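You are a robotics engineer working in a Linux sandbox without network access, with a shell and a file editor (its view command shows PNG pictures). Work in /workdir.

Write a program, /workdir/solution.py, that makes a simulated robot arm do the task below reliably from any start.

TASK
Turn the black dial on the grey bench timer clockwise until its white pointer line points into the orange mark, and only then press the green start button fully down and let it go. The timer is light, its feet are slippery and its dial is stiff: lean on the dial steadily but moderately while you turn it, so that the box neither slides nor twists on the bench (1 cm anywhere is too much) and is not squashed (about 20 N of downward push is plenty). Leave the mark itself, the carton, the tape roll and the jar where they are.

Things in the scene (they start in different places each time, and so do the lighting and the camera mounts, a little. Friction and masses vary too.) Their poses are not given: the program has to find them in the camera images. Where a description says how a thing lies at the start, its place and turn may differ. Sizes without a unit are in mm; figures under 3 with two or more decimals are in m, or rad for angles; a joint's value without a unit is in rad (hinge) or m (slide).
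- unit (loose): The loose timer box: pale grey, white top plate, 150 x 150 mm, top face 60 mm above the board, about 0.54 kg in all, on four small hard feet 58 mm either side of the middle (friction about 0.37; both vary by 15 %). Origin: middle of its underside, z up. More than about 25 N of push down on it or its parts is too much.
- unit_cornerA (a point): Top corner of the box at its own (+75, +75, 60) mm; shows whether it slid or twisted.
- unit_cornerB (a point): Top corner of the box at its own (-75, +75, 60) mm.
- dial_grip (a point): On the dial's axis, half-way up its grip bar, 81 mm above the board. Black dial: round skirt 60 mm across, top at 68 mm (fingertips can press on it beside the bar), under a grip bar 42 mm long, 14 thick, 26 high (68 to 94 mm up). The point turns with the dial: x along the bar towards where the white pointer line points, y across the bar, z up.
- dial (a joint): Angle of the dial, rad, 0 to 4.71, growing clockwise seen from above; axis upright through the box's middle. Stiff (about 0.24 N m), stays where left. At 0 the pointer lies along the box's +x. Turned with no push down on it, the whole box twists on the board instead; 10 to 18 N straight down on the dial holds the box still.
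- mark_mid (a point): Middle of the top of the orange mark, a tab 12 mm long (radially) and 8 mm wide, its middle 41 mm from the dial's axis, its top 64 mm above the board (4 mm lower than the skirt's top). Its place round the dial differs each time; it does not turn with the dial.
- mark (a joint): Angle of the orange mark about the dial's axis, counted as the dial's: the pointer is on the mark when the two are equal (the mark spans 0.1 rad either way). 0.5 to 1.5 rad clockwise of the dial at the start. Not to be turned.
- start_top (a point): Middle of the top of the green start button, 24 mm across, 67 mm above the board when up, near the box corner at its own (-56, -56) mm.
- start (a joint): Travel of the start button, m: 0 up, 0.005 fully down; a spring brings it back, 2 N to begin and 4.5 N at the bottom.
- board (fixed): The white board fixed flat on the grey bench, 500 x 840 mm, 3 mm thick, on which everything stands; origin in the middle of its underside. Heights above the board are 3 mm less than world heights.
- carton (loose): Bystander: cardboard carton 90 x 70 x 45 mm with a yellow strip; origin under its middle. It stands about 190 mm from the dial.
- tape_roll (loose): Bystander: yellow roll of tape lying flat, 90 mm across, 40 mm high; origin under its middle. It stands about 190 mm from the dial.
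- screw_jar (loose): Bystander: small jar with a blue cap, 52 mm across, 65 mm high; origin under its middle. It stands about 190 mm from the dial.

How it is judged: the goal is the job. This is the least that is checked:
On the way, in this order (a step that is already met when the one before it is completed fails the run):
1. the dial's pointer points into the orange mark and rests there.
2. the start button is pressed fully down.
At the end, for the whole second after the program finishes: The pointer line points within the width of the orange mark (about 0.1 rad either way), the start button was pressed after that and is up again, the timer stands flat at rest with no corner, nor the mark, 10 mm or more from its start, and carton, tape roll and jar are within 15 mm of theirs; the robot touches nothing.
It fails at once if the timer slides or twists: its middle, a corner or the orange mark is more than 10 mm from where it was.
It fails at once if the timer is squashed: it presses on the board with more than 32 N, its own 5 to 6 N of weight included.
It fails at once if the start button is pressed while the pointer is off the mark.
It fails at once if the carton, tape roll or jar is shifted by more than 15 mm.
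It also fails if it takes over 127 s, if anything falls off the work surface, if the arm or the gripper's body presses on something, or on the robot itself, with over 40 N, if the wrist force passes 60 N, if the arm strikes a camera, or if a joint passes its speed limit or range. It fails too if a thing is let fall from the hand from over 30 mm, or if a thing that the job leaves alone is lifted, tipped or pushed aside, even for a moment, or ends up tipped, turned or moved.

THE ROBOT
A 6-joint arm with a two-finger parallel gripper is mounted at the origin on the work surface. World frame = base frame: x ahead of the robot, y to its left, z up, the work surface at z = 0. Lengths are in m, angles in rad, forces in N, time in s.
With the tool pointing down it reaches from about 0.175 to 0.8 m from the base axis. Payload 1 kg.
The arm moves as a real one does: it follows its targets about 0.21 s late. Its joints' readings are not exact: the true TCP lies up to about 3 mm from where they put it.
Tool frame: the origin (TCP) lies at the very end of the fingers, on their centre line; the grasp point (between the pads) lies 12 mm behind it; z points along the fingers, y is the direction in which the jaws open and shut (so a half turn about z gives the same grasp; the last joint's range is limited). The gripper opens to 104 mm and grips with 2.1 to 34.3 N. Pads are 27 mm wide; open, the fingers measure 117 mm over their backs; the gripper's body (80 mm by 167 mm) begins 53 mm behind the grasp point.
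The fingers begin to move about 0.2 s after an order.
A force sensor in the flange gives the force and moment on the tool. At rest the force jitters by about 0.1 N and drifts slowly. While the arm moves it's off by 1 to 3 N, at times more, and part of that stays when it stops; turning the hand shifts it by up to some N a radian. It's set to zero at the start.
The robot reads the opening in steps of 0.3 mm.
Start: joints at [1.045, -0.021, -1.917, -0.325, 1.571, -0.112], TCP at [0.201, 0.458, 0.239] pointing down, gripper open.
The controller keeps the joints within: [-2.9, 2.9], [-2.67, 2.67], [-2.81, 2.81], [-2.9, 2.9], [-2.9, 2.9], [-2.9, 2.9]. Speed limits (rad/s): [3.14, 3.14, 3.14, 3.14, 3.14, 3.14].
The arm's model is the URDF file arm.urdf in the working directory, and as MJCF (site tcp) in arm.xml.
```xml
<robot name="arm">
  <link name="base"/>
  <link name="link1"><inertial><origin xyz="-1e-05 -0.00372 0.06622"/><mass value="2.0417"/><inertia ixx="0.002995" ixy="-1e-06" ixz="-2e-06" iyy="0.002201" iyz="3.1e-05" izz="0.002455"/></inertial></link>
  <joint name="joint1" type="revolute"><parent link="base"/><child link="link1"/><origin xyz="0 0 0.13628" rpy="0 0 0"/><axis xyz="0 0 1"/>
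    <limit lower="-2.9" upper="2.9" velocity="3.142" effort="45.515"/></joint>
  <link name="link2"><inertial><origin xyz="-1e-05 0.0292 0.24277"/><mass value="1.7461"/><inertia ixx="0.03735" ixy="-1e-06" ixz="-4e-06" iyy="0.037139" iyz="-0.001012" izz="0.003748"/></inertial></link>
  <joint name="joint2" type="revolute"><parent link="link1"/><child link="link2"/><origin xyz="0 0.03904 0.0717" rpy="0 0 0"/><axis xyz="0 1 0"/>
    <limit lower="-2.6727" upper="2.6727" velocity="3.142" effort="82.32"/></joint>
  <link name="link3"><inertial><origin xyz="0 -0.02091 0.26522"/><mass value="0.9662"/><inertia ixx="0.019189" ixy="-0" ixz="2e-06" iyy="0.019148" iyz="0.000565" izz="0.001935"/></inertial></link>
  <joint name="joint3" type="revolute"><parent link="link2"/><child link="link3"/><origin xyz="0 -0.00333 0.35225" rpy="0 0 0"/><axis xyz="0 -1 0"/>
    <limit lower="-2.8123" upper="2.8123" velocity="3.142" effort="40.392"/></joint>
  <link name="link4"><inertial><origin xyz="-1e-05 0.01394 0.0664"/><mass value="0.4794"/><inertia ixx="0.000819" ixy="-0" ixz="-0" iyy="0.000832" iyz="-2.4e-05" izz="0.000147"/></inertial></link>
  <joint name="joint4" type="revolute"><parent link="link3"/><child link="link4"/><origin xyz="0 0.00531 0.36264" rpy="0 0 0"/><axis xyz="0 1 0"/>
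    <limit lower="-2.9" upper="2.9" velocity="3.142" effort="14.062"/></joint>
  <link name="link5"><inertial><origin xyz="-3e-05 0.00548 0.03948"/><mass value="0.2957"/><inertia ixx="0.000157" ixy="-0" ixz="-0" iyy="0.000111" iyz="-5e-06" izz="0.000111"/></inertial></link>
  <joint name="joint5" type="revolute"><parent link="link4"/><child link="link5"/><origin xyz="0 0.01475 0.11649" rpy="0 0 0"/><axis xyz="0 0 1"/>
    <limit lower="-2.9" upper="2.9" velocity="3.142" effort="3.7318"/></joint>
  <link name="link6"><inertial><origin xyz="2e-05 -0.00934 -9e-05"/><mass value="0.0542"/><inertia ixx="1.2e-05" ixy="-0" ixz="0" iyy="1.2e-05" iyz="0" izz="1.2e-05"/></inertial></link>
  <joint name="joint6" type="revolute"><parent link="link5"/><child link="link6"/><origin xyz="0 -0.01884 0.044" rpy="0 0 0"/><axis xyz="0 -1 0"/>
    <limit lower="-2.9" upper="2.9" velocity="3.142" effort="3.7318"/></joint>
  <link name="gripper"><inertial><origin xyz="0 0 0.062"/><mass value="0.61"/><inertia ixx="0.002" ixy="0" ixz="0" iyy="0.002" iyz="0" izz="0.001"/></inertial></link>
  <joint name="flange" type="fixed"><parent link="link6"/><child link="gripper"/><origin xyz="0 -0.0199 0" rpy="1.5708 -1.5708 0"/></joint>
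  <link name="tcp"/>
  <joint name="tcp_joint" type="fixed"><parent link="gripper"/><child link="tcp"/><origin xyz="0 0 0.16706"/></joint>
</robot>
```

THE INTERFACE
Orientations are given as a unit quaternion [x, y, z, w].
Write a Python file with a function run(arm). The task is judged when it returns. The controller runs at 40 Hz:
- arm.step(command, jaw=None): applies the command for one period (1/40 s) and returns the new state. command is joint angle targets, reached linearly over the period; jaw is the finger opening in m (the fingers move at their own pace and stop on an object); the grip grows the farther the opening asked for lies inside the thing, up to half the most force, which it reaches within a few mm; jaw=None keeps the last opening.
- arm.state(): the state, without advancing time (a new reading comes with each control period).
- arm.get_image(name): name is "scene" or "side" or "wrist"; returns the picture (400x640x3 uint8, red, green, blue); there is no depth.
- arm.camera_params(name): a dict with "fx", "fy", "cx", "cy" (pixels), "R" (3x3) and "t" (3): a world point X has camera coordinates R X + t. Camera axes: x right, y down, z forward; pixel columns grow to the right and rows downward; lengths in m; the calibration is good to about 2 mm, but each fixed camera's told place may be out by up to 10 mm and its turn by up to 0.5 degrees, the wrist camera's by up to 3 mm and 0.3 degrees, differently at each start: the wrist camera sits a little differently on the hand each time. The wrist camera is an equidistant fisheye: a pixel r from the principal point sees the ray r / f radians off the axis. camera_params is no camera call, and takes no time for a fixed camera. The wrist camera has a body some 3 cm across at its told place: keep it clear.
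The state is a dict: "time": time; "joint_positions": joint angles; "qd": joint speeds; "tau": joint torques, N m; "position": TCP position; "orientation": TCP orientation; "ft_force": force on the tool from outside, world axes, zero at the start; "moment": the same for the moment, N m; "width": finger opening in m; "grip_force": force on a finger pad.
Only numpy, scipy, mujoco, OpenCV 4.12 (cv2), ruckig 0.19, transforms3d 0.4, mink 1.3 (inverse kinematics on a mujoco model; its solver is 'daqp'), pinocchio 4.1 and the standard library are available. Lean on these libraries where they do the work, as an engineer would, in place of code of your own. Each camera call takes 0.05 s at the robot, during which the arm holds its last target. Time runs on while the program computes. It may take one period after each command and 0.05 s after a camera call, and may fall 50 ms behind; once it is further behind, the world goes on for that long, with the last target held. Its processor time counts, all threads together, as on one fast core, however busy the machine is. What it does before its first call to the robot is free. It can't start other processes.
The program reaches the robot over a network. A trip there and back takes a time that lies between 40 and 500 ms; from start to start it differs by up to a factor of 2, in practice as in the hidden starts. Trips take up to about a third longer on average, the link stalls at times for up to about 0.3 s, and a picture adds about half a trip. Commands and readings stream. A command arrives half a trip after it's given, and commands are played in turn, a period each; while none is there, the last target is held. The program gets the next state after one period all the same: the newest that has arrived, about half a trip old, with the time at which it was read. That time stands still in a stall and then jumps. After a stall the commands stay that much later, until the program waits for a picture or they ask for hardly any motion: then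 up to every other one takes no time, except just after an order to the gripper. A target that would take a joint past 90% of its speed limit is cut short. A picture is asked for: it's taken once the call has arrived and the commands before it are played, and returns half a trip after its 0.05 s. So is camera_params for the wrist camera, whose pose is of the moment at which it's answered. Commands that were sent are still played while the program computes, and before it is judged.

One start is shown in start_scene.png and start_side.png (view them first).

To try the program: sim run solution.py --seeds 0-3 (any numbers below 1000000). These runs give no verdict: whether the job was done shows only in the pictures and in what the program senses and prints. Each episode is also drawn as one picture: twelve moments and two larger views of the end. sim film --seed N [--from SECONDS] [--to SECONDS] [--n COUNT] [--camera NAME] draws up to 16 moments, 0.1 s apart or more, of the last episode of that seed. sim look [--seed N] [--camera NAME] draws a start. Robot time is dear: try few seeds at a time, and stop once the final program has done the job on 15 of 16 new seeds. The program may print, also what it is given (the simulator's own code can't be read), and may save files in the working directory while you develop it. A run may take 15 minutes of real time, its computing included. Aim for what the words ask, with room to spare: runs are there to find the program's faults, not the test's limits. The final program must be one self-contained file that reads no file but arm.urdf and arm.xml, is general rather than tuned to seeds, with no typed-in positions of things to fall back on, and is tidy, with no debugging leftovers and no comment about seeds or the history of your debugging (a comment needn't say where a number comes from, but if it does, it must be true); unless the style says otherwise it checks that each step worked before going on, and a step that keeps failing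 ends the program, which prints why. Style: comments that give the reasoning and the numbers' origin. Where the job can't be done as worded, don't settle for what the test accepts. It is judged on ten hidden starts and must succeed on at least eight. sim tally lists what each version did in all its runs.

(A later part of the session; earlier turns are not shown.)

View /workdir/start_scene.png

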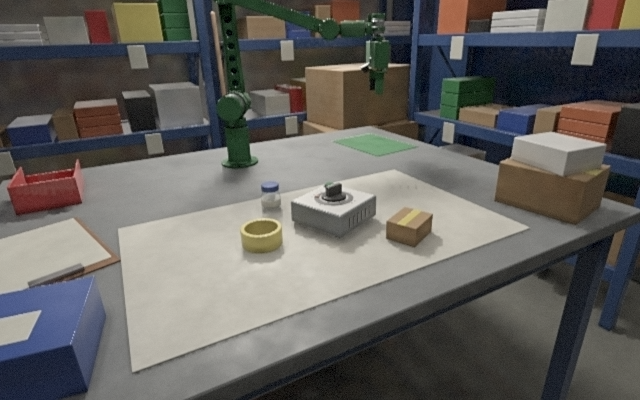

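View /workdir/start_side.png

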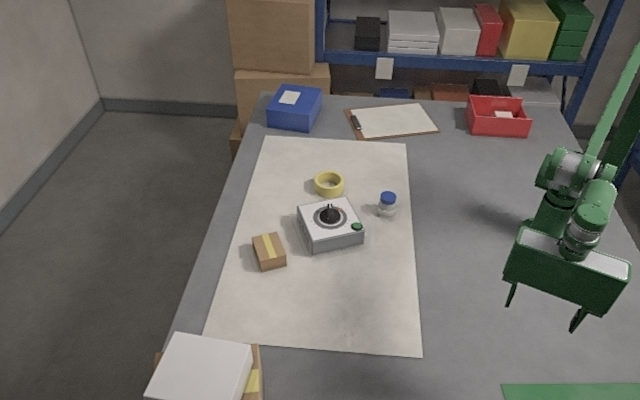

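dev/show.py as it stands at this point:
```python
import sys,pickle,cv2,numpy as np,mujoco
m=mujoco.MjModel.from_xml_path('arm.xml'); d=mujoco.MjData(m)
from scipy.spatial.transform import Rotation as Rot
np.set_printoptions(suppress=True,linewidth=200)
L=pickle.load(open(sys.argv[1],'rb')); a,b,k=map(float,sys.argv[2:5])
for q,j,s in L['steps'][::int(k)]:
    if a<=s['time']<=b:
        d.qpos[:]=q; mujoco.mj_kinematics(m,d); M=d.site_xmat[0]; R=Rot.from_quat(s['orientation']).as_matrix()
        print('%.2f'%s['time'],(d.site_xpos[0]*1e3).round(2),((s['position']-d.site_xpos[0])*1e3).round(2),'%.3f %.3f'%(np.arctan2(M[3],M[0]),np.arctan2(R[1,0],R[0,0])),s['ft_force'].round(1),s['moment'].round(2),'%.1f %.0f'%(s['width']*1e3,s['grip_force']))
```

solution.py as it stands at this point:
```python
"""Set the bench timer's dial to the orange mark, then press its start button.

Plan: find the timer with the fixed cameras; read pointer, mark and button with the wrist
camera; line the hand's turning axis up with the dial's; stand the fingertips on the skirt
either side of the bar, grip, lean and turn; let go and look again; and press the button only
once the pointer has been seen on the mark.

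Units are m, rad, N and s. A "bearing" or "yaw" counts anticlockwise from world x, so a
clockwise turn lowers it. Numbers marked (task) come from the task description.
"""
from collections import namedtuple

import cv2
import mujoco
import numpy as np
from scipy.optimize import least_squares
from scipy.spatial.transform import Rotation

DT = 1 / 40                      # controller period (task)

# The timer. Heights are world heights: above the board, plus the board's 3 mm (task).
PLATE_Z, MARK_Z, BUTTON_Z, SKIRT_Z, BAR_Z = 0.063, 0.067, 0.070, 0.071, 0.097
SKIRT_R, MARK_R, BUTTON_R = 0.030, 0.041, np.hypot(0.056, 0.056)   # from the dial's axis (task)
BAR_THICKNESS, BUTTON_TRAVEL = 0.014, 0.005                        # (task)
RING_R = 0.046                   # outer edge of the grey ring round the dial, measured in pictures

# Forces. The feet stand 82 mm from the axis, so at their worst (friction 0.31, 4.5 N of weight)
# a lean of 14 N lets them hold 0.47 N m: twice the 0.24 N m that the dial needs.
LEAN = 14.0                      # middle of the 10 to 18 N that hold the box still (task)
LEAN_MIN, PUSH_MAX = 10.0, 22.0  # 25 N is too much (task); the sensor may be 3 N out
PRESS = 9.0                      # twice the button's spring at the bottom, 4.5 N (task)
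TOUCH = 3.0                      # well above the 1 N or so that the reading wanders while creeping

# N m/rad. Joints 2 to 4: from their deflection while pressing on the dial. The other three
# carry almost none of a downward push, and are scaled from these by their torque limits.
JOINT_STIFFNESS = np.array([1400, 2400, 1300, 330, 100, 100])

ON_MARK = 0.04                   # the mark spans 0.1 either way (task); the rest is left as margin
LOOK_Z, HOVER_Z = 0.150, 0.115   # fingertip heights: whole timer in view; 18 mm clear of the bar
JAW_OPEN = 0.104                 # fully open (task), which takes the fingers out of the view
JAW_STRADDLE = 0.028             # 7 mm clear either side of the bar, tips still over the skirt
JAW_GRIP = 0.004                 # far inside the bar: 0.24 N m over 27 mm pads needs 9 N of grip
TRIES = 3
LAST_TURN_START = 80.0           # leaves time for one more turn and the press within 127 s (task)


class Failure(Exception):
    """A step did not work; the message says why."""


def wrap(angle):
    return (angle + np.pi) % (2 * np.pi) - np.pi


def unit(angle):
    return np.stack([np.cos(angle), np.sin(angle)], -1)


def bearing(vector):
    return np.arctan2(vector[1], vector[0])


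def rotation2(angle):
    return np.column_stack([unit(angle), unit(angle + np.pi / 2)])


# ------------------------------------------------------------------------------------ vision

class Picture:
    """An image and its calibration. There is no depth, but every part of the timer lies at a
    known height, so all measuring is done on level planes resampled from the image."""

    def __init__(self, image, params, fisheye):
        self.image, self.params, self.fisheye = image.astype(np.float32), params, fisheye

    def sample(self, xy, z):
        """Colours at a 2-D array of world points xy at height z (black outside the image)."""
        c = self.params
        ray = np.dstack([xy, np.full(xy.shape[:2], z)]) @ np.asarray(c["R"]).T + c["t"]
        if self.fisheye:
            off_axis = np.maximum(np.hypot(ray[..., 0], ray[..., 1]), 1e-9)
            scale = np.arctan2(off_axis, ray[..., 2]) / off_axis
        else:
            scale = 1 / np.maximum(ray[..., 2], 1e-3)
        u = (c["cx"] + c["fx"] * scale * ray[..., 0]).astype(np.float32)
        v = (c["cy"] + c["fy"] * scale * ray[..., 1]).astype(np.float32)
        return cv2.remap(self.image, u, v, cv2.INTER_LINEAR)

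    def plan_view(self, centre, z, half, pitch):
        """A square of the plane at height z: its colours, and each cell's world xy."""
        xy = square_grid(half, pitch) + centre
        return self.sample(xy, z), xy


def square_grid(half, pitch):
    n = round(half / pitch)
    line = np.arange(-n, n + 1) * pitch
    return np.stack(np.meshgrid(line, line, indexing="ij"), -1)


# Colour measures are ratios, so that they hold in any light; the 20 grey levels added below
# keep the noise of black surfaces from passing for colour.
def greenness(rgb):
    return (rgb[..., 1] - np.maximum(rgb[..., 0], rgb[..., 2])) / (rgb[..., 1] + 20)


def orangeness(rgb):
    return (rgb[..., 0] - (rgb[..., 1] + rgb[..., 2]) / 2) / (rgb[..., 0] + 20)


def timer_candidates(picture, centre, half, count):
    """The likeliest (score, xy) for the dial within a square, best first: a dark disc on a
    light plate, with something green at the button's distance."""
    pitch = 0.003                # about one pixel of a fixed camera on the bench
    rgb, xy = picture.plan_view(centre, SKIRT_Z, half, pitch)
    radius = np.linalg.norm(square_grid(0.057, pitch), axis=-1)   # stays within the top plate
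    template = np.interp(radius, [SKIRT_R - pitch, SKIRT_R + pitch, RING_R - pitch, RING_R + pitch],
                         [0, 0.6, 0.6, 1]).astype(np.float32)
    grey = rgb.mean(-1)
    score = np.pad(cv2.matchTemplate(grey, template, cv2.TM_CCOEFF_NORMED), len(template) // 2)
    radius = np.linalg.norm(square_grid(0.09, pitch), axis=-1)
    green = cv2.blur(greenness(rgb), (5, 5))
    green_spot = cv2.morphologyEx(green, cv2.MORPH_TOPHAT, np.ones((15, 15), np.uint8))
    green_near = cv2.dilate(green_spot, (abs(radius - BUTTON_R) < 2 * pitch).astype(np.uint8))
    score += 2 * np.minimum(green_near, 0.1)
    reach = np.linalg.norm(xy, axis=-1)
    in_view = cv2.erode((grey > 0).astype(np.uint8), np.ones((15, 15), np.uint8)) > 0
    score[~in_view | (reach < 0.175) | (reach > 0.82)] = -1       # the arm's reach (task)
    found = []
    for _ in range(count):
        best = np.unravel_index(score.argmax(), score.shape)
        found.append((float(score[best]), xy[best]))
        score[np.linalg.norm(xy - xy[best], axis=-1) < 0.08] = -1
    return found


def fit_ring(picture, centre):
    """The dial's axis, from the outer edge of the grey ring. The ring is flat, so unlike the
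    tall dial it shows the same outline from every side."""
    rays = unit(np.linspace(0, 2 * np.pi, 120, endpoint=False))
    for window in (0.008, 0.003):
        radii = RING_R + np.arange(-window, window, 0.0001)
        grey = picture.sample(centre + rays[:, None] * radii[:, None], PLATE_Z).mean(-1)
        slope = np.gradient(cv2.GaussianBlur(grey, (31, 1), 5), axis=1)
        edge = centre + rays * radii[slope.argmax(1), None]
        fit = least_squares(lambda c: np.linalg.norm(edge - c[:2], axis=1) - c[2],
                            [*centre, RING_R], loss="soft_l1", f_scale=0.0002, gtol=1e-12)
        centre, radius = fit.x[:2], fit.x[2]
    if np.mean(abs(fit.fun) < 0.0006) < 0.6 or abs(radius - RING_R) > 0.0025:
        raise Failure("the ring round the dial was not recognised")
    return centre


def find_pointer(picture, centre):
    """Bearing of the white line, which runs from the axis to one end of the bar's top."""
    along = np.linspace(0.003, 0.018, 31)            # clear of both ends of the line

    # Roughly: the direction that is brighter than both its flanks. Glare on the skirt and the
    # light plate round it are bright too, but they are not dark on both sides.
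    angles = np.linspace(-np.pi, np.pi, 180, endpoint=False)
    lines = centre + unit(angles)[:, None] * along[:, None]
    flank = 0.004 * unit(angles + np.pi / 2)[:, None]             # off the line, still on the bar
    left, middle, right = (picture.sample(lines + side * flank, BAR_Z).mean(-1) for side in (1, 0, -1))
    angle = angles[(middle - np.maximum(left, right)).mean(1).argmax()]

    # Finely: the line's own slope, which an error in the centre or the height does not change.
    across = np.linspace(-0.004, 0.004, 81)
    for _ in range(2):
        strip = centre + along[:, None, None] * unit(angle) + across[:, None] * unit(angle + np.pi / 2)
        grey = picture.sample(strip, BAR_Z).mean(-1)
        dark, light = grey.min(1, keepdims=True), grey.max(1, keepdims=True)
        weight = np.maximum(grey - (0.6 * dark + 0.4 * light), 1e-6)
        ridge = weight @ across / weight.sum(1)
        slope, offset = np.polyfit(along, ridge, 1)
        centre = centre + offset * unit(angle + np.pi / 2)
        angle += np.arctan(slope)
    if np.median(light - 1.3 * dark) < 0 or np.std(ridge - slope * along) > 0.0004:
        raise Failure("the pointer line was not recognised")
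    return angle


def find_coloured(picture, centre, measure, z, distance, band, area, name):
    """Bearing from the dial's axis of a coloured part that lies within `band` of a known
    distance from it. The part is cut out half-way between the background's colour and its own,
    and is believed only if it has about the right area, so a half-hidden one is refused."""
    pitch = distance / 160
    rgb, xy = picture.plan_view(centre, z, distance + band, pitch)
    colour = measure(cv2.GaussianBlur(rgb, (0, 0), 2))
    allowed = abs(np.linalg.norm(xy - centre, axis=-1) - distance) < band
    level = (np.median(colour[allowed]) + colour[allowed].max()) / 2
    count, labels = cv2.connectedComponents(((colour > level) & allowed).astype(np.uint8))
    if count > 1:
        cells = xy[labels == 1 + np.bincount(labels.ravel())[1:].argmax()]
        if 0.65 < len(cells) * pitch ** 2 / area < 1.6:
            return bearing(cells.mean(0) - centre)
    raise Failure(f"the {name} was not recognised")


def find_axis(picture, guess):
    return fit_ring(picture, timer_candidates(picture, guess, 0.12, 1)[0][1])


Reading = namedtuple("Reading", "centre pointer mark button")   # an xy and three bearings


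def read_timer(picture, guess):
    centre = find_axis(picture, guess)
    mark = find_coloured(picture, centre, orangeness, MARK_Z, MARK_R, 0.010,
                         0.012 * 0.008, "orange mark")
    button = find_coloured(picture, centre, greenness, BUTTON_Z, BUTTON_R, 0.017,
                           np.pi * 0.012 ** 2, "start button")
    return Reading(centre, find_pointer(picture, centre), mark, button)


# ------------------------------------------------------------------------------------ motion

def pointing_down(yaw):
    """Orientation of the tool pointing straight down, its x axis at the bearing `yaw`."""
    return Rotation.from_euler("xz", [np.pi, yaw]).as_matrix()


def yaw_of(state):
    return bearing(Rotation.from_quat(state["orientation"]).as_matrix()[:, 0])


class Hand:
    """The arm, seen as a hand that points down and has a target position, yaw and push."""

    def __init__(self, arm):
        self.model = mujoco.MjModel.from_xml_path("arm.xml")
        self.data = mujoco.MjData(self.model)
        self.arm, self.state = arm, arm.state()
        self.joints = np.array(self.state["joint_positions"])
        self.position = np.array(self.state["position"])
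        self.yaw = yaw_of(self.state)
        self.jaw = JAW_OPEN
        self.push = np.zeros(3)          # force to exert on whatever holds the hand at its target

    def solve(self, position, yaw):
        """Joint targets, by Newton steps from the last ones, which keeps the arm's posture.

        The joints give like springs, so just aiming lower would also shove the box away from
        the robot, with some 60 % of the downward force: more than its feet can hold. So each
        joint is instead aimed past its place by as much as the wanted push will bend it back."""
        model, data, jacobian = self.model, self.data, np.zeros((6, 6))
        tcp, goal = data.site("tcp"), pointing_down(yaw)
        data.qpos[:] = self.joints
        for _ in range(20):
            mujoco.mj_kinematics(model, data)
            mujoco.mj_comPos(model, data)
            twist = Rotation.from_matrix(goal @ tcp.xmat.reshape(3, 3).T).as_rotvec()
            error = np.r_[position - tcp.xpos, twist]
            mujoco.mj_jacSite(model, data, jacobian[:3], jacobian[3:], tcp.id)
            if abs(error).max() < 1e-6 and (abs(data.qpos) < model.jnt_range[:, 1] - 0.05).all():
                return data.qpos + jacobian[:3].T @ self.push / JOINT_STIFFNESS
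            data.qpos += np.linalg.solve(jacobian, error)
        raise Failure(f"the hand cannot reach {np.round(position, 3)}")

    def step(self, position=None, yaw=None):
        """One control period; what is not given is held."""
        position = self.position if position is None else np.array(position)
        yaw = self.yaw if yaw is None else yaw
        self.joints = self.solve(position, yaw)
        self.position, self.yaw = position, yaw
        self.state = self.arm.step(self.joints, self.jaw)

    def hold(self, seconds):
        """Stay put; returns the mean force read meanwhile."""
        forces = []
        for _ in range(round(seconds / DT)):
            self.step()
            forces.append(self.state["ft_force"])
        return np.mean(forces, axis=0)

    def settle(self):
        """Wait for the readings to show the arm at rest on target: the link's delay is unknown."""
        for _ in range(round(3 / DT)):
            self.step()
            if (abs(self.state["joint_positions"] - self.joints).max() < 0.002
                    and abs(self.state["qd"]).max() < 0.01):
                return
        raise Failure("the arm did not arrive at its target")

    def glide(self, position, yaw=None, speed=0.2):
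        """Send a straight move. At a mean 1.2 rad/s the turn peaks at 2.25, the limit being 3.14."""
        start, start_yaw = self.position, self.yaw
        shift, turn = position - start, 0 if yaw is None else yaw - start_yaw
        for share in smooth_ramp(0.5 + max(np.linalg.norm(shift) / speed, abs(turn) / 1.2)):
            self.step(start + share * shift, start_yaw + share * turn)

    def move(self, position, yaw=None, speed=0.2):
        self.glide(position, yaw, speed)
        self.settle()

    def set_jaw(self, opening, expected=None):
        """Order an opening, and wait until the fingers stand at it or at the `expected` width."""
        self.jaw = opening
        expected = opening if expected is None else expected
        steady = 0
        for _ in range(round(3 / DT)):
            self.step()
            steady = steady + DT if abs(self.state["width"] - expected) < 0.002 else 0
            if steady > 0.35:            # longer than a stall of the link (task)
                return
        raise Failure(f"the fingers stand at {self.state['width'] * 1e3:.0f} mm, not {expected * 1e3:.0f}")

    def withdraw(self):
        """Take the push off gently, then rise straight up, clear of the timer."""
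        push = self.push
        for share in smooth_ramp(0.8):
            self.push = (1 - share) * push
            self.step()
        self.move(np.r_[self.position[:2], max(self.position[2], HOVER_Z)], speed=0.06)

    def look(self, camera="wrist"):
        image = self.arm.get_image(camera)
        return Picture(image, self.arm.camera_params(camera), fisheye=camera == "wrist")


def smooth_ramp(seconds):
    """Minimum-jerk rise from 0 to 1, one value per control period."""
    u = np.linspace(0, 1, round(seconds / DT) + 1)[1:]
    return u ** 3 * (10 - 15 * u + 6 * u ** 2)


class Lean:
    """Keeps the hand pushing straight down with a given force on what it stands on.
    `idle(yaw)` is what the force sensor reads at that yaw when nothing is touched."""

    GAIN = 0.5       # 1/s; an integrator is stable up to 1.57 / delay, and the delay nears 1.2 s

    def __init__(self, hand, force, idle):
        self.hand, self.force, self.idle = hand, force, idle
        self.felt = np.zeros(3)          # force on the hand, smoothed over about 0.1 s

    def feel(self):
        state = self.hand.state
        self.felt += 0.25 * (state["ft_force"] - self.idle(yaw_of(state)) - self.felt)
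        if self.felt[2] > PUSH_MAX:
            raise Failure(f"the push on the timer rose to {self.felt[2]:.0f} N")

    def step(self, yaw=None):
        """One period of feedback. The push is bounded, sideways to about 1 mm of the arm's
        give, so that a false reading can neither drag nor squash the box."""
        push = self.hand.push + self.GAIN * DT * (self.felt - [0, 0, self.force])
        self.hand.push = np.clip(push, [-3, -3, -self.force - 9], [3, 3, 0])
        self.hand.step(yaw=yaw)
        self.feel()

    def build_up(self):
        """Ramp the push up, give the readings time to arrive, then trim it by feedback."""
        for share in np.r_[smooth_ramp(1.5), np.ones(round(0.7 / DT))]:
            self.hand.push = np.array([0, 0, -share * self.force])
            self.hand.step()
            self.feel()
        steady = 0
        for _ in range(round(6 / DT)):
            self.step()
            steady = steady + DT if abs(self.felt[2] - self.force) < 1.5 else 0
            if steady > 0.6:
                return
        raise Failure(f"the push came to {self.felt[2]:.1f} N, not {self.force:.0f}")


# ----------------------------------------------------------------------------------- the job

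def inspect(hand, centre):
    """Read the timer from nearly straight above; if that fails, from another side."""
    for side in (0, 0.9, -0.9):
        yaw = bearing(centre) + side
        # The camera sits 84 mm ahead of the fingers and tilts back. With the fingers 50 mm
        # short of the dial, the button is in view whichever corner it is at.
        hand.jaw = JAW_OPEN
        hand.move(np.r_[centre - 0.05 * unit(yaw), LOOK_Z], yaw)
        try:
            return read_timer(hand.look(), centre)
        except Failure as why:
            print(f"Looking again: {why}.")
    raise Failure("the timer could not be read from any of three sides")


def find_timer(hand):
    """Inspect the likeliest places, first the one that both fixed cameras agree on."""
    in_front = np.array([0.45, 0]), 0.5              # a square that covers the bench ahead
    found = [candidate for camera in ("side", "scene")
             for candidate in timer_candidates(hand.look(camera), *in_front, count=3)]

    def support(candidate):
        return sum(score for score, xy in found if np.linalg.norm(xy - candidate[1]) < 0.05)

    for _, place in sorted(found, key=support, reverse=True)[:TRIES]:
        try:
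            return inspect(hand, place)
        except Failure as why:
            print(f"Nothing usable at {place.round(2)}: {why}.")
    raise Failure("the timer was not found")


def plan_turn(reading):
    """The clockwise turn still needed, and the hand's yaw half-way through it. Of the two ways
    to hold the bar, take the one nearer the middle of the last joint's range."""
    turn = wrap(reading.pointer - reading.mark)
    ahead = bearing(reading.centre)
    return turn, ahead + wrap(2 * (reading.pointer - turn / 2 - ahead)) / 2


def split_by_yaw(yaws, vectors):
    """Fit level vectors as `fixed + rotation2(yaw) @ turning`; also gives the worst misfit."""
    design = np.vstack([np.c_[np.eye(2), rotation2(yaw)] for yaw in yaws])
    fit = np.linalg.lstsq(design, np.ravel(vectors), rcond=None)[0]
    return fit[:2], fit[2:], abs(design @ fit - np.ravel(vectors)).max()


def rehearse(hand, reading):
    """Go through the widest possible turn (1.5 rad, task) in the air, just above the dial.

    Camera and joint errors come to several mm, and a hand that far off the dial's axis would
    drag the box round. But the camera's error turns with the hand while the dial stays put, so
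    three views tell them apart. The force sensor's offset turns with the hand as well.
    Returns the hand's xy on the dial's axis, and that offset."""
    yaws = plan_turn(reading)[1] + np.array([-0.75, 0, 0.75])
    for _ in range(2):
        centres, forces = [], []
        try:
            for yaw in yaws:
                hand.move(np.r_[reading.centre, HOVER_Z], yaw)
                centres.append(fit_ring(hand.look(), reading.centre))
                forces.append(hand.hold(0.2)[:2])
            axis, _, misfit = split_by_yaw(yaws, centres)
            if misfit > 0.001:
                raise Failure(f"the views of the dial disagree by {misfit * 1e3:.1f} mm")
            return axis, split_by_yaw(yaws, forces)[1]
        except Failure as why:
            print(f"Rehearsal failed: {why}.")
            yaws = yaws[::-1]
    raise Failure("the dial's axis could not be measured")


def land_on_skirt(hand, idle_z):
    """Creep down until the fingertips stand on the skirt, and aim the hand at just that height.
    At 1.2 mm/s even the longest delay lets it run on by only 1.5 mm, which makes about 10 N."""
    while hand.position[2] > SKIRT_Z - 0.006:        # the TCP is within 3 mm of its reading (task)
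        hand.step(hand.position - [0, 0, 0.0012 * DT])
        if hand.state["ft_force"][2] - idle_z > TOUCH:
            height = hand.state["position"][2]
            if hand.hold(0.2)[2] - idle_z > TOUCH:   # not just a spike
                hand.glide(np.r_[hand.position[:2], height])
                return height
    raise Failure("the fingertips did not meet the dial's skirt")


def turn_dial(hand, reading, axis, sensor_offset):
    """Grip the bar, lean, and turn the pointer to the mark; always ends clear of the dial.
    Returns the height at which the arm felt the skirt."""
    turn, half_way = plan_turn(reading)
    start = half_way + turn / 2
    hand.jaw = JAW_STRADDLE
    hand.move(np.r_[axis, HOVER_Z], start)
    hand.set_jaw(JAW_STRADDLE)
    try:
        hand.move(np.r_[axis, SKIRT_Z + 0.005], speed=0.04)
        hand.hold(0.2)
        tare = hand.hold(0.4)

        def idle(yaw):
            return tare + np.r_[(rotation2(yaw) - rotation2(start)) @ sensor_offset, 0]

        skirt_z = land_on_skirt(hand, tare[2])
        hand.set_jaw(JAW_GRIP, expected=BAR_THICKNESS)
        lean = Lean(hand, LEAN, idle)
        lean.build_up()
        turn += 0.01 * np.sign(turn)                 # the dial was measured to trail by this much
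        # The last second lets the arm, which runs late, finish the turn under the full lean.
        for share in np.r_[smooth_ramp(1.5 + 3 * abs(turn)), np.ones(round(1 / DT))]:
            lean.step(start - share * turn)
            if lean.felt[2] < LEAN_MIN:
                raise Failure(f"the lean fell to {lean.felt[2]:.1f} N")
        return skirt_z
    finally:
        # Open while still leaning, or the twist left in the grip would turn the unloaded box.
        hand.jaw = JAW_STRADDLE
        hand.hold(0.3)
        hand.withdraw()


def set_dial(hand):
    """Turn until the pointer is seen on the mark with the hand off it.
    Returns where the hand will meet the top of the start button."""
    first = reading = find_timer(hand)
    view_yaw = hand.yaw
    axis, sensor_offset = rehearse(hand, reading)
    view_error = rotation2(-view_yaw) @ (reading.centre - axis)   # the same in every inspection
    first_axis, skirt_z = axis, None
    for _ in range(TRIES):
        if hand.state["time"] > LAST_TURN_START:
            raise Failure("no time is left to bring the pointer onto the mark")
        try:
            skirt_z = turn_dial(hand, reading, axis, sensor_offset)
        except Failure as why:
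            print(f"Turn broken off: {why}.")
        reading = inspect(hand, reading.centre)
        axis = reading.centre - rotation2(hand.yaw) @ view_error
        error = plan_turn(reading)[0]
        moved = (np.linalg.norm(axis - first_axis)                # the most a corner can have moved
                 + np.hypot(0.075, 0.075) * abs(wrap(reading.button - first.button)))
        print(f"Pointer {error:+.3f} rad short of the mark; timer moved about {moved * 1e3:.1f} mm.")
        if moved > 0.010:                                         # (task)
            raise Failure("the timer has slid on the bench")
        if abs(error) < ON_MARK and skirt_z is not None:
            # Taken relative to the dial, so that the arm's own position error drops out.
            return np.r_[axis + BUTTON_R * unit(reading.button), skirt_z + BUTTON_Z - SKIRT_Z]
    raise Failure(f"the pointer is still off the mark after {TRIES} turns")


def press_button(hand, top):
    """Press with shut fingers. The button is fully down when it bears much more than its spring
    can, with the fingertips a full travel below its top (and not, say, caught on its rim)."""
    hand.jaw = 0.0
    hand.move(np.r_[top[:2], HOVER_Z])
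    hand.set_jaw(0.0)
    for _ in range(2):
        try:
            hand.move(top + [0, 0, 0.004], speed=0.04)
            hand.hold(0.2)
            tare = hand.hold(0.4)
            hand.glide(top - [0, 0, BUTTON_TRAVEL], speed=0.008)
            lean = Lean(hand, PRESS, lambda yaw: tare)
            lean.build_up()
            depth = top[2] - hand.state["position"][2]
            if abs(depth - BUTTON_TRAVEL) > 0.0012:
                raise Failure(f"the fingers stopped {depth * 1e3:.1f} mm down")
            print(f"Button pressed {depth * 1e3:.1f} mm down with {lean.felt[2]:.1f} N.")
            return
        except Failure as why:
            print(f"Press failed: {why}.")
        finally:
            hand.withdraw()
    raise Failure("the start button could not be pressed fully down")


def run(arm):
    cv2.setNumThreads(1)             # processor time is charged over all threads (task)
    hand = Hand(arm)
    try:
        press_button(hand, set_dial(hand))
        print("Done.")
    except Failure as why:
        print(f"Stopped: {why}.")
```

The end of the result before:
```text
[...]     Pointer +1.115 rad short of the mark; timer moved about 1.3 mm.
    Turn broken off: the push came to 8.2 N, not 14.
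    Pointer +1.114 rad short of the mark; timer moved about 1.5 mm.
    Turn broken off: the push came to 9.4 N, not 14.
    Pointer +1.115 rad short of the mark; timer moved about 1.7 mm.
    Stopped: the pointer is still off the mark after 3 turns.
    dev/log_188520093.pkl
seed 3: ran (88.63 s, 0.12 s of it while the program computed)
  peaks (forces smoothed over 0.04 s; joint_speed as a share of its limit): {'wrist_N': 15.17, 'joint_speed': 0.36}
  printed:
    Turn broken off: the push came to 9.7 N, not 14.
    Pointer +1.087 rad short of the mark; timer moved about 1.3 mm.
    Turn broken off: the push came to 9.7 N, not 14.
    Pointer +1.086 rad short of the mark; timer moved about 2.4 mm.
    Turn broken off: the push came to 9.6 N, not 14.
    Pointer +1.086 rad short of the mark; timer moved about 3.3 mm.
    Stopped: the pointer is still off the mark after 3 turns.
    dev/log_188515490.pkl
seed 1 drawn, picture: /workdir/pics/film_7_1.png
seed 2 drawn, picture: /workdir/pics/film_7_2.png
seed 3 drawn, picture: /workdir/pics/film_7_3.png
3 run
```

```bash
cd /workdir; python dev/show.py dev/log_188515490.pkl 19 39 12; python - <<'EOF'
import pickle,numpy as np
np.set_printoptions(suppress=True,linewidth=200,precision=2)
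S=[x for x in pickle.load(open('dev/log_188515490.pkl','rb'))['steps'] if 20<x[2]['time']<37]
for q,j,s in S[::12]: print(round(s['time'],1),(s['joint_positions']-q)*1e3,s['tau']-S[0][2]['tau'],s['ft_force']-S[0][2]['ft_force'])
EOF
```

```text
19.10 [663.28 -87.01  76.  ] [0.04 0.01 0.24] 0.590 0.590 [ 0.7 -1.2 -0.2] [-0.01 -0.01 -0.02] 28.1 0
19.41 [663.28 -87.01  76.  ] [ 0.02 -0.    0.03] 0.590 0.590 [ 0.4 -1.2  0. ] [-0.02 -0.   -0.02] 28.1 0
19.69 [663.28 -87.01  75.88] [ 0.01 -0.01  0.14] 0.590 0.590 [ 0.6 -1.4  0. ] [-0.04 -0.02 -0.01] 28.1 0
20.01 [663.28 -87.01  75.52] [0.   0.01 0.46] 0.590 0.590 [ 0.6 -1.1  0.1] [-0.03 -0.01 -0.01] 28.1 0
20.30 [663.28 -87.01  75.16] [-0.02 -0.01  0.59] 0.590 0.590 [ 0.2 -1.2  0.1] [-0.03 -0.03 -0.03] 28.1 0
20.58 [663.28 -87.01  74.8 ] [-0.01 -0.02  0.65] 0.590 0.590 [ 0.5 -1.2 -0. ] [-0.02 -0.01 -0.01] 28.1 0
20.91 [663.28 -87.01  74.44] [-0.01  0.02  0.6 ] 0.590 0.590 [ 0.4 -1.3 -0.3] [-0.03 -0.01 -0.  ] 28.1 0
21.18 [663.28 -87.01  74.08] [0.02 0.01 0.7 ] 0.590 0.590 [ 0.2 -1.5 -0.3] [-0.02 -0.02 -0.03] 28.1 0
21.50 [663.28 -87.01  73.72] [-0.01  0.01  0.61] 0.590 0.590 [ 0.4 -1.4 -0. ] [-0.03 -0.02 -0.01] 28.1 0
21.80 [663.28 -87.01  73.36] [-0.01 -0.01  0.62] 0.590 0.590 [ 0.5 -1.4  0. ] [-0.01 -0.01 -0.02] 28.1 0
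22.10 [663.28 -87.01  73.  ] [ 0.01 -0.    0.64] 0.590 0.590 [ 0.4 -1.2  0.2] [-0.02 -0.02  0.  ] 28.1 0
22.38 [663.28 -87.01  72.64] [-0.01  0.    0.63] 0.590 0.590 [ 0.3 -1.1  0.3] [-0.03 -0.01 -0.01] 28.1 0
22.69 [663.28 -87.01  72.28] [-0.01 -0.01  0.64] 0.590 0.590 [ 0.4 -1.2  0.4] [-0.01 -0.01 -0.02] 28.1 0
22.98 [663.28 -87.01  71.92] [0.15 0.   0.95] 0.590 0.593 [ 0.5 -0.7  1. ] [-0.    0.07  0.01] 28.1 0
23.30 [663.28 -87.01  71.56] [0.29 0.01 1.22] 0.590 0.591 [-0.2 -0.9  2.4] [0.04 0.26 0.02] 28.1 1
23.60 [663.28 -87.01  71.47] [ 0.39 -0.06  1.24] 0.590 0.590 [-2.2 -0.7  4.9] [0.1  0.57 0.03] 28.1 3
23.91 [663.28 -87.01  72.46] [ 0.52 -0.05  0.25] 0.590 0.590 [-2.9 -0.2  6. ] [0.14 0.7  0.03] 28.1 3
24.20 [663.28 -87.01  72.76] [ 0.57 -0.05 -0.05] 0.590 0.590 [-2.5 -0.4  5.9] [0.11 0.65 0.04] 28.1 3
24.49 [663.28 -87.01  72.76] [ 0.54 -0.06 -0.09] 0.590 0.590 [-2.  -0.5  6.2] [0.09 0.49 0.02] 28.1 3
24.78 [663.28 -87.01  72.76] [0.74 0.81 0.01] 0.590 0.588 [-0.1 -0.9  5.1] [ 0.09  0.1  -0.02] 13.9 18
25.10 [663.27 -87.01  72.76] [0.73 0.83 0.05] 0.590 0.588 [ 2.6 -1.3  4.2] [-0.1  -0.37 -0.05] 13.9 18
25.40 [662.87 -86.93  72.15] [0.98 0.73 0.66] 0.590 0.590 [ 3.5 -1.2  3.7] [-0.12 -0.56 -0.09] 13.9 18
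25.69 [661.69 -86.67  70.36] [1.97 0.47 2.42] 0.590 0.590 [ 3.7 -1.1  3.5] [-0.05 -0.57 -0.09] 13.9 18
25.98 [660.29 -86.36  68.25] [3.29 0.11 4.54] 0.590 0.590 [ 3.9 -0.4  4. ] [ 0.07 -0.64 -0.06] 13.9 18
26.27 [659.47 -86.19  67.03] [ 4.01 -0.07  5.71] 0.590 0.590 [3.8 0.2 6.2] [ 0.11 -0.62 -0.07] 13.9 18
26.59 [659.36 -86.16  66.88] [ 4.09 -0.09  5.85] 0.590 0.591 [4.3 0.2 7.6] [ 0.09 -0.66 -0.06] 13.9 18
26.90 [659.36 -86.16  66.88] [ 4.09 -0.08  5.83] 0.590 0.591 [ 4.8 -0.2  7.5] [ 0.06 -0.87 -0.06] 13.9 18
27.20 [659.36 -86.16  66.88] [ 4.11 -0.11  5.86] 0.590 0.591 [ 5.1 -0.4  7.3] [ 0.06 -0.91 -0.05] 13.9 18
27.49 [659.31 -85.97  66.68] [ 4.16 -0.27  6.07] 0.590 0.591 [ 5.4 -0.1  7.6] [ 0.04 -0.9  -0.06] 13.9 18
27.80 [659.26 -85.76  66.47] [ 4.19 -0.51  6.27] 0.590 0.590 [ 5.3 -0.2  7.7] [ 0.06 -0.89 -0.06] 13.9 18
28.11 [659.2  -85.55  66.25] [ 4.27 -0.72  6.49] 0.590 0.591 [ 5.5 -0.5  7.6] [ 0.05 -0.91 -0.06] 13.9 18
28.40 [659.16 -85.34  66.05] [ 4.31 -0.9   6.7 ] 0.590 0.590 [ 5.5 -0.6  7.5] [ 0.04 -0.9  -0.07] 13.9 18
28.70 [658.93 -85.21  65.68] [ 4.53 -1.02  7.05] 0.590 0.590 [ 5.3 -0.6  7.7] [-0.01 -0.9  -0.07] 13.9 18
29.00 [658.67 -85.1   65.28] [ 4.78 -1.13  7.45] 0.590 0.590 [ 5.5 -0.7  7.7] [-0.04 -0.9  -0.06] 13.9 18
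29.31 [658.41 -85.    64.89] [ 5.05 -1.21  7.84] 0.590 0.590 [ 5.9 -0.9  8. ] [-0.05 -0.97 -0.06] 13.9 18
29.60 [658.15 -84.9   64.51] [ 5.28 -1.31  8.25] 0.590 0.590 [ 5.6 -0.9  8.6] [-0.05 -0.91 -0.04] 13.9 18
29.89 [657.93 -84.81  64.16] [ 5.49 -1.44  8.56] 0.590 0.590 [ 5.9 -0.9  8.9] [-0.09 -0.98 -0.04] 13.9 18
30.20 [657.74 -84.73  63.89] [ 5.67 -1.51  8.84] 0.590 0.590 [ 6.3 -1.1  8.8] [-0.09 -1.06 -0.05] 13.9 18
30.48 [657.74 -84.71  63.89] [ 5.62 -1.53  8.84] 0.591 0.590 [ 6.  -1.3  9.6] [-0.1  -0.97 -0.03] 13.9 18
30.80 [657.74 -84.7   63.88] [ 5.62 -1.53  8.81] 0.591 0.590 [ 6.2 -0.9  9.5] [-0.1  -1.01 -0.05] 13.9 18
31.10 [657.75 -84.68  63.88] [ 5.63 -1.54  8.85] 0.591 0.590 [ 5.9 -1.3  9.5] [-0.11 -1.02 -0.05] 13.9 18
31.40 [657.75 -84.67  63.88] [ 5.6  -1.56  8.81] 0.591 0.590 [ 6.1 -1.   9.8] [-0.11 -1.   -0.06] 13.9 18
31.70 [657.75 -84.65  63.88] [ 5.62 -1.57  8.84] 0.591 0.590 [ 6.1 -1.1  9.5] [-0.11 -1.02 -0.04] 13.9 18
31.98 [657.75 -84.63  63.88] [ 5.6 -1.6  8.8] 0.591 0.590 [ 6.3 -1.   9.7] [-0.12 -1.02 -0.05] 13.9 18
32.30 [657.75 -84.61  63.88] [ 5.61 -1.63  8.81] 0.591 0.590 [ 5.9 -1.1  9.9] [-0.11 -1.   -0.05] 13.9 18
32.61 [657.75 -84.61  63.88] [ 5.58 -1.61  8.79] 0.591 0.590 [ 6.2 -1.3  9.6] [-0.12 -1.01 -0.06] 13.9 18
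32.90 [657.75 -84.6   63.88] [ 5.6  -1.64  8.82] 0.591 0.590 [ 6.2 -1.6  9.9] [-0.11 -1.01 -0.05] 13.9 18
33.20 [657.75 -84.6   63.88] [ 5.61 -1.65  8.83] 0.591 0.590 [ 6.1 -1.1  9.6] [-0.11 -1.   -0.06] 13.9 18
33.48 [657.75 -84.6   63.88] [ 5.59 -1.65  8.82] 0.591 0.590 [ 6.3 -1.   9.6] [-0.12 -1.   -0.06] 13.9 18
33.79 [659.01 -85.14  65.87] [ 3.94 -0.72  6.62] 0.590 0.595 [ 0.1  0.2 14.7] [ 0.2   0.08 -0.01] 19.9 8
34.08 [662.52 -86.68  71.52] [0.32 0.83 0.99] 0.590 0.591 [ 0.3  0.1 14.3] [ 0.19  0.05 -0.01] 27.8 7
34.39 [663.28 -87.01  72.86] [-0.47  1.18 -0.24] 0.590 0.591 [ 0.5  0.2 10.7] [ 0.21 -0.03 -0.  ] 27.8 5
34.70 [663.28 -87.01  80.37] [-0.53  1.19 -7.69] 0.590 0.593 [2.4 0.9 6.2] [ 0.27 -0.3  -0.01] 27.8 3
34.98 [663.28 -87.01  98.78] [ -1.     0.9  -26.02] 0.590 0.596 [ 3.  -0.1  2.9] [ 0.17 -0.37  0.01] 28.1 2
35.29 [663.28 -87.01 112.94] [ -2.69  -1.   -32.06] 0.590 0.589 [ 0.1 -1.1 -0.3] [-0.03 -0.01 -0.01] 28.1 0
35.58 [663.28 -87.01 115.  ] [ -0.66  -2.24 -13.81] 0.590 0.587 [ 0.5 -0.6 -0.6] [-0.02 -0.02 -0.01] 28.1 0
35.90 [663.28 -87.01 115.  ] [-0.04 -0.1  -1.9 ] 0.590 0.590 [ 0.6 -1.1 -1. ] [-0.03 -0.   -0.01] 28.1 0
36.17 [662.67 -86.93 115.43] [ 0.75  1.72 -0.75] 0.581 0.593 [ 0.3 -1.2 -0.9] [-0.02  0.    0.01] 28.1 0
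36.49 [648.84 -84.94 125.3 ] [ 14.55  -1.06 -10.34] 0.378 0.591 [ 0.1 -1.2 -0.5] [-0.01 -0.   -0.02] 28.1 0
36.77 [625.07 -81.52 142.26] [ 36.69  -5.71 -24.2 ] 0.030 0.552 [ 0.5 -1.6 -1. ] [-0.03 -0.03 -0.01] 63.6 0
37.09 [614.35 -79.98 149.9 ] [ 30.71  -6.13 -20.05] -0.127 0.308 [ 1.6 -2.4 -1. ] [-0.04 -0.02 -0.03] 103.7 0
37.39 [614.21 -79.96 150.  ] [ 9.9  -3.54 -4.82] -0.129 -0.004 [ 1.7 -2.4 -0.3] [-0.05 -0.   -0.02] 103.7 0
37.69 [614.21 -79.96 150.  ] [ 1.43 -2.08  0.6 ] -0.129 -0.122 [ 0.4 -2.8 -0.9] [-0.05 -0.   -0.02] 103.7 0
37.98 [614.21 -79.96 150.  ] [ 0.04 -1.28  0.11] -0.129 -0.132 [ 0.3 -2.5 -0.4] [-0.05 -0.01 -0.01] 103.7 0
20.0 [ 0.01 -0.76  0.27  1.03 -0.   -0.05] [0. 0. 0. 0. 0. 0.] [0. 0. 0.]
20.3 [-0.   -1.    0.33  1.4  -0.05 -0.05] [ 0.   -0.04  0.01 -0.01  0.01  0.01] [-0.37 -0.05 -0.  ]
20.6 [-0.02 -1.07  0.36  1.42 -0.04 -0.04] [ 0.   -0.04  0.01 -0.01  0.01  0.  ] [-0.13 -0.13 -0.1 ]
20.9 [ 0.04 -1.02  0.31  1.36 -0.03 -0.04] [-0.01 -0.04  0.   -0.01  0.02  0.02] [-0.21 -0.21 -0.43]
21.2 [ 0.01 -1.13  0.39  1.44  0.02 -0.02] [-0.01 -0.04  0.   -0.    0.02  0.03] [-0.42 -0.39 -0.37]
21.5 [ 0.02 -1.02  0.33  1.38 -0.04 -0.05] [-0.01 -0.04 -0.01 -0.01  0.02  0.05] [-0.24 -0.29 -0.09]
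21.8 [-0.02 -1.04  0.34  1.41 -0.02 -0.04] [-0.01 -0.04 -0.01 -0.01  0.02  0.04] [-0.07 -0.32 -0.08]
22.1 [ 0.01 -1.03  0.37  1.38 -0.04 -0.02] [-0.01 -0.05 -0.01 -0.01  0.03  0.05] [-0.2  -0.12  0.09]
22.4 [ 0.   -1.05  0.35  1.43 -0.   -0.05] [-0.01 -0.05 -0.02  0.01  0.03  0.06] [-0.34  0.05  0.19]
22.7 [-0.01 -1.06  0.35  1.44  0.   -0.04] [-0.02 -0.05 -0.02  0.    0.03  0.07] [-0.23 -0.13  0.34]
23.0 [ 0.05 -1.36  0.58  1.35  0.01 -2.94] [-0.04  0.42 -0.21  0.03  0.04  0.12] [-0.05  0.43  0.92]
23.3 [ 0.09 -1.6   0.76  1.21  0.03 -0.85] [-0.07  1.3  -0.54  0.09  0.03  0.14] [-0.82  0.19  2.27]
23.6 [ 0.07 -1.48  0.78  0.61 -0.1  -0.33] [-0.01  2.6  -0.92  0.14  0.04  0.15] [-2.79  0.39  4.84]
23.9 [ 0.13  0.35  0.26 -2.24 -0.12 -0.31] [ 0.    3.09 -1.09  0.16  0.04  0.16] [-3.51  0.88  5.89]
24.2 [ 0.13  0.92  0.1  -3.2  -0.07 -0.31] [-0.01  2.45 -1.01  0.37  0.04  0.15] [-3.12  0.73  5.8 ]
24.5 [ 0.09  0.94  0.14 -2.97 -0.02 -0.3 ] [-0.01  0.75 -0.73  0.88  0.03  0.16] [-2.65  0.62  6.07]
24.8 [ 0.95  0.91  0.31 -2.92  1.55  2.58] [ 0.04  0.13 -0.79  1.25 -0.02  0.  ] [-0.68  0.23  5.02]
25.1 [ 1.51  0.91  0.54 -2.55 -0.22  2.83] [-0.   -0.53 -0.99  1.57 -0.05 -0.05] [ 1.95 -0.18  4.11]
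25.4 [ 0.84  0.3   1.29 -1.71  1.75  1.07] [ 0.02 -1.4  -1.59  1.73 -0.05 -0.09] [ 2.85 -0.06  3.64]
25.7 [ 0.65 -1.11  2.73 -2.74  2.14  0.22] [-0.32 -1.71 -2.19  1.66 -0.07 -0.07] [3.08 0.05 3.4 ]
26.0 [ 0.57 -2.63  4.44 -4.86  2.08 -0.03] [-0.75 -1.05 -3.26  1.86 -0.33 -0.07] [3.27 0.65 3.94]
26.3 [ 0.61 -3.59  5.03 -6.57  1.83 -0.1 ] [-0.88  0.68 -4.06  2.13 -0.37 -0.05] [3.2  1.32 6.09]
26.6 [ 0.6  -3.81  4.67 -7.56  1.85 -0.13] [-0.88  2.21 -4.79  2.43 -0.36 -0.06] [3.68 1.27 7.47]
26.9 [ 0.61 -3.77  4.76 -7.39  1.89 -0.12] [-0.89  2.77 -5.16  2.65 -0.36 -0.05] [4.18 0.93 7.44]
27.2 [ 0.58 -3.77  4.84 -7.33  1.84 -0.14] [-0.88  2.82 -5.2   2.67 -0.36 -0.05] [4.45 0.72 7.25]
27.5 [ 0.53 -4.03  4.91 -7.4   1.32 -0.12] [-0.88  2.82 -5.21  2.68 -0.36 -0.04] [4.83 1.   7.56]
27.8 [ 0.37 -4.25  5.   -7.42  0.73 -0.13] [-0.84  2.93 -5.23  2.68 -0.34 -0.05] [4.65 0.94 7.6 ]
28.1 [ 0.26 -4.46  5.17 -7.48  0.12 -0.15] [-0.77  3.19 -5.3   2.7  -0.25 -0.06] [4.87 0.57 7.47]
28.4 [ 0.18 -4.72  5.21 -7.6  -0.43 -0.07] [-0.7   3.47 -5.33  2.73 -0.19 -0.05] [4.85 0.47 7.4 ]
28.7 [ 0.13 -4.96  5.49 -8.   -0.62 -0.09] [-0.63  3.73 -5.37  2.74 -0.15 -0.05] [4.69 0.46 7.58]
29.0 [ 0.06 -5.27  5.75 -8.51 -0.65 -0.11] [-0.58  4.01 -5.44  2.78 -0.12 -0.05] [4.94 0.42 7.58]
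29.3 [-0.   -5.51  6.14 -8.88 -0.56 -0.15] [-0.5   4.34 -5.64  2.86 -0.12 -0.05] [5.28 0.16 7.9 ]
29.6 [-0.04 -5.83  6.48 -9.14 -0.65 -0.13] [-0.48  4.63 -5.81  2.9  -0.11 -0.06] [4.99 0.19 8.48]
29.9 [-0.13 -6.02  6.79 -9.48 -0.76 -0.16] [-0.46  4.93 -5.99  3.   -0.1  -0.05] [5.3  0.21 8.77]
30.2 [-0.15 -6.22  7.   -9.8  -0.86 -0.17] [-0.44  5.23 -6.15  3.11 -0.09 -0.04] [ 5.72 -0.03  8.69]
30.5 [-0.17 -6.27  7.   -9.57 -0.92 -0.21] [-0.43  5.46 -6.3   3.14 -0.08 -0.05] [ 5.36 -0.15  9.47]
30.8 [-0.17 -6.22  7.04 -9.53 -0.94 -0.17] [-0.42  5.57 -6.37  3.19 -0.07 -0.04] [5.61 0.17 9.43]
31.1 [-0.17 -6.27  7.03 -9.55 -1.01 -0.19] [-0.41  5.57 -6.38  3.19 -0.07 -0.05] [ 5.29 -0.15  9.45]
31.4 [-0.18 -6.24  7.02 -9.49 -1.04 -0.23] [-0.4   5.58 -6.38  3.18 -0.07 -0.05] [5.48 0.08 9.76]
31.7 [-0.2  -6.25  7.05 -9.51 -1.04 -0.24] [-0.39  5.58 -6.38  3.19 -0.06 -0.04] [5.45 0.04 9.43]
32.0 [-0.22 -6.23  7.01 -9.53 -1.11 -0.22] [-0.39  5.58 -6.38  3.19 -0.06 -0.05] [5.74 0.11 9.61]
32.3 [-0.26 -6.22  7.04 -9.52 -1.13 -0.2 ] [-0.38  5.58 -6.37  3.2  -0.06 -0.05] [ 5.33 -0.02  9.77]
32.6 [-0.27 -6.24  7.   -9.45 -1.03 -0.15] [-0.32  5.58 -6.38  3.19 -0.07 -0.04] [ 5.64 -0.17  9.47]
32.9 [-0.31 -6.24  7.04 -9.49 -1.03 -0.21] [-0.33  5.58 -6.38  3.2  -0.07 -0.05] [ 5.61 -0.49  9.8 ]
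33.2 [-0.34 -6.25  7.05 -9.48 -0.99 -0.18] [-0.33  5.58 -6.39  3.19 -0.07 -0.04] [ 5.49 -0.01  9.49]
33.5 [-0.33 -6.25  7.02 -9.47 -1.01 -0.17] [-0.33  5.57 -6.38  3.19 -0.06 -0.05] [5.69 0.1  9.56]
33.8 [-0.09 -5.19  5.08 -5.51  0.94 -4.8 ] [-0.32  6.04 -6.07  2.74 -0.15 -0.01] [-0.46  1.29 14.65]
34.1 [ 0.35 -1.47  0.28  0.76  3.17 -0.64] [-0.33  5.93 -5.99  2.64 -0.18  0.  ] [-0.3  1.2 14.2]
34.4 [ 0.46 -0.77 -1.09  1.61  3.64 -0.75] [-0.57  2.99 -4.1   1.78 -0.34 -0.01] [-0.1   1.27 10.58]
34.7 [  0.48  11.27  -5.62 -14.91   3.53  -2.32] [-0.77  0.24 -2.21  1.37 -0.47  0.01] [1.76 1.96 6.15]
35.0 [  0.46  39.36 -18.42 -54.32   1.79  -5.47] [-0.83 -1.99 -1.12  1.39 -0.38  0.14] [2.44 1.   2.86]
35.3 [ -1.84  45.   -25.86 -62.22  -1.58  -1.47] [ 0.27 -4.96  2.28  0.5   0.06  0.11] [-0.5   0.02 -0.42]
35.6 [ -3.36  19.73 -11.64 -30.06  -0.47  -0.44] [ 1.23 -4.49  2.29  0.53  0.05  0.12] [-0.07  0.49 -0.72]
35.9 [-0.15  2.68 -1.68 -4.25 -0.01 -0.13] [ 1.19 -4.35  2.39  0.53  0.05  0.12] [-0.03  0.02 -1.13]
36.2 [ 2.78  2.46  1.77 -0.32 -0.06 -8.81] [ 0.37 -4.54  2.49  0.52  0.06  0.11] [-0.26 -0.1  -0.98]
36.5 [   3.08   50.65   47.61   -2.97    0.13 -210.01] [ 0.04 -4.58  2.49  0.5   0.03  0.13] [-0.51 -0.06 -0.55]
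36.8 [   3.53  125.25  115.04  -12.89    0.1  -518.86] [ 0.02 -4.82  0.36  0.5   0.02  0.13] [-0.11 -0.54 -1.06]
```

```bash
cd /workdir; python - <<'EOF'
s=open('solution.py').read()
def rep(a,b):
    global s
    assert s.count(a)==1,a
    s=s.replace(a,b)
def between(a,b,new):
    global s
    i=s.index(a); j=s.index(b,i); s=s[:i]+new+s[j:]
between('# N m/rad.','ON_MARK =','''# N m/rad: slopes of joint torque against deflection, measured while pressing on the dial.
JOINT_STIFFNESS = np.array([640, 1150, 600, 280, 100, 60])

''')
rep('''PRESS = 9.0                      # twice the button's spring at the bottom, 4.5 N (task)''','''PRESS = 7.5                      # 3 N more than the button's spring gives at the bottom (task)''')
between('    GAIN = 0.5','        steady = 0\n        for _ in range(round(6','''    GAIN = 0.4       # 1/s; an integrator is stable up to 1.57 / delay, and the delay nears 1.2 s

    def __init__(self, hand, idle):
        self.hand, self.idle = hand, idle
        self.felt = hand.hold(0.2) - idle(hand.yaw)   # force on the hand, smoothed over about 0.1 s

    def feel(self):
        state = self.hand.state
        self.felt += 0.25 * (state["ft_force"] - self.idle(yaw_of(state)) - self.felt)
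        if self.felt[2] > PUSH_MAX:
            raise Failure(f"the push on the timer rose to {self.felt[2]:.0f} N")

    def step(self, yaw=None):
        """One period of feedback. The push is bounded, so that a false reading cannot wind it
        up without end: 8 N sideways is about all that the loaded feet could resist."""
        push = self.hand.push + self.GAIN * DT * (self.felt - [0, 0, LEAN])
        self.hand.push = np.clip(push, [-8, -8, -LEAN], [8, 8, 0])
        self.hand.step(yaw=yaw)
        self.feel()

    def build_up(self):
        """Add what the touch-down force lacks, let the readings arrive, then trim by feedback."""
        lacking = self.felt - [0, 0, LEAN]
        for share in np.r_[smooth_ramp(1.5), np.ones(round(0.7 / DT))]:
            self.hand.push = share * lacking
            self.hand.step()
            self.feel()
''')
rep('''if abs(self.felt[2] - self.force) < 1.5 else 0''','''if LEAN - 2 < self.felt[2] < LEAN + 4 else 0''')
rep('{self.force:.0f}','{LEAN:.0f}')
rep('with a given force on','with LEAN newtons on')
rep('# force to exert on whatever holds the hand at its target','# force to add to that on whatever the hand stands on')
between('def land_on_skirt','def turn_dial','''def creep_down(hand, tare, force, expected_z, what):
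    """Creep down until the fingertips bear `force`, and return the height at which they did.
    At 1.2 mm/s even the longest delay lets the target run on by only 1.5 mm, or some 5 N."""
    while hand.position[2] > expected_z - 0.006:     # TCP error of 3 mm (task), delay and give
        hand.step(hand.position - [0, 0, 0.0012 * DT])
        if hand.state["ft_force"][2] - tare[2] > force:
            height = hand.state["position"][2]
            if hand.hold(0.3)[2] - tare[2] > force:  # not just a spike
                return height
    raise Failure(f"the fingertips did not meet {what}")


''')
rep('land_on_skirt(hand, tare[2])','''creep_down(hand, tare, TOUCH, SKIRT_Z, "the dial's skirt")''')
rep('Lean(hand, LEAN, idle)','Lean(hand, idle)')
between('            hand.glide(top - [0','            if abs(depth','''            hand.glide(bottom + [0, 0, 0.0015], speed=0.005)
            depth = top[2] - creep_down(hand, tare, PRESS, bottom[2], "the button's stop")
''')
rep('''down with {lean.felt[2]:.1f} N.")''','''down with {force:.1f} N.")''')
rep('''            if abs(depth - B''','''            force = hand.hold(0.2)[2] - tare[2]
            if abs(depth - B''')
rep('''    hand.set_jaw(0.0)
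''','''    hand.set_jaw(0.0)
    bottom = top - [0, 0, BUTTON_TRAVEL]
''')
between('    def withdraw','    def look','''    def withdraw(self):
        """Take the push off and rise clear of the timer. The first millimetres are slow: in a
        quick start the joints break loose one by one, and the tips would drag the box."""
        push, start = self.push, self.position
        for share in smooth_ramp(1.0):
            self.push = (1 - share) * push
            self.step()
        self.glide(start + [0, 0, 0.007], speed=0.006)
        self.move(np.r_[start[:2], HOVER_Z], speed=0.06)

''')
open('solution.py','w').write(s)
EOF
cat solution.py dev/rec_part.py > rec.py; sim run rec.py --seeds 2-3
```

```text
seed 2: ran (55.71 s)
  peaks (forces smoothed over 0.04 s; joint_speed as a share of its limit): {'wrist_N': 14.53, 'joint_speed': 0.36}
  printed:
    Pointer -0.001 rad short of the mark; timer moved about 1.7 mm.
    Button pressed 4.9 mm down with 8.7 N.
    Done.
    dev/log_188674704.pkl
seed 3: ran (56.49 s)
  peaks (forces smoothed over 0.04 s; joint_speed as a share of its limit): {'wrist_N': 22.62, 'joint_speed': 0.36}
  printed:
    Pointer -0.008 rad short of the mark; timer moved about 1.6 mm.
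    Button pressed 5.1 mm down with 8.9 N.
    Done.
    dev/log_188673283.pkl
seed 2 drawn, picture: /workdir/pics/film_9_2.png
seed 3 drawn, picture: /workdir/pics/film_9_3.png
2 run
```

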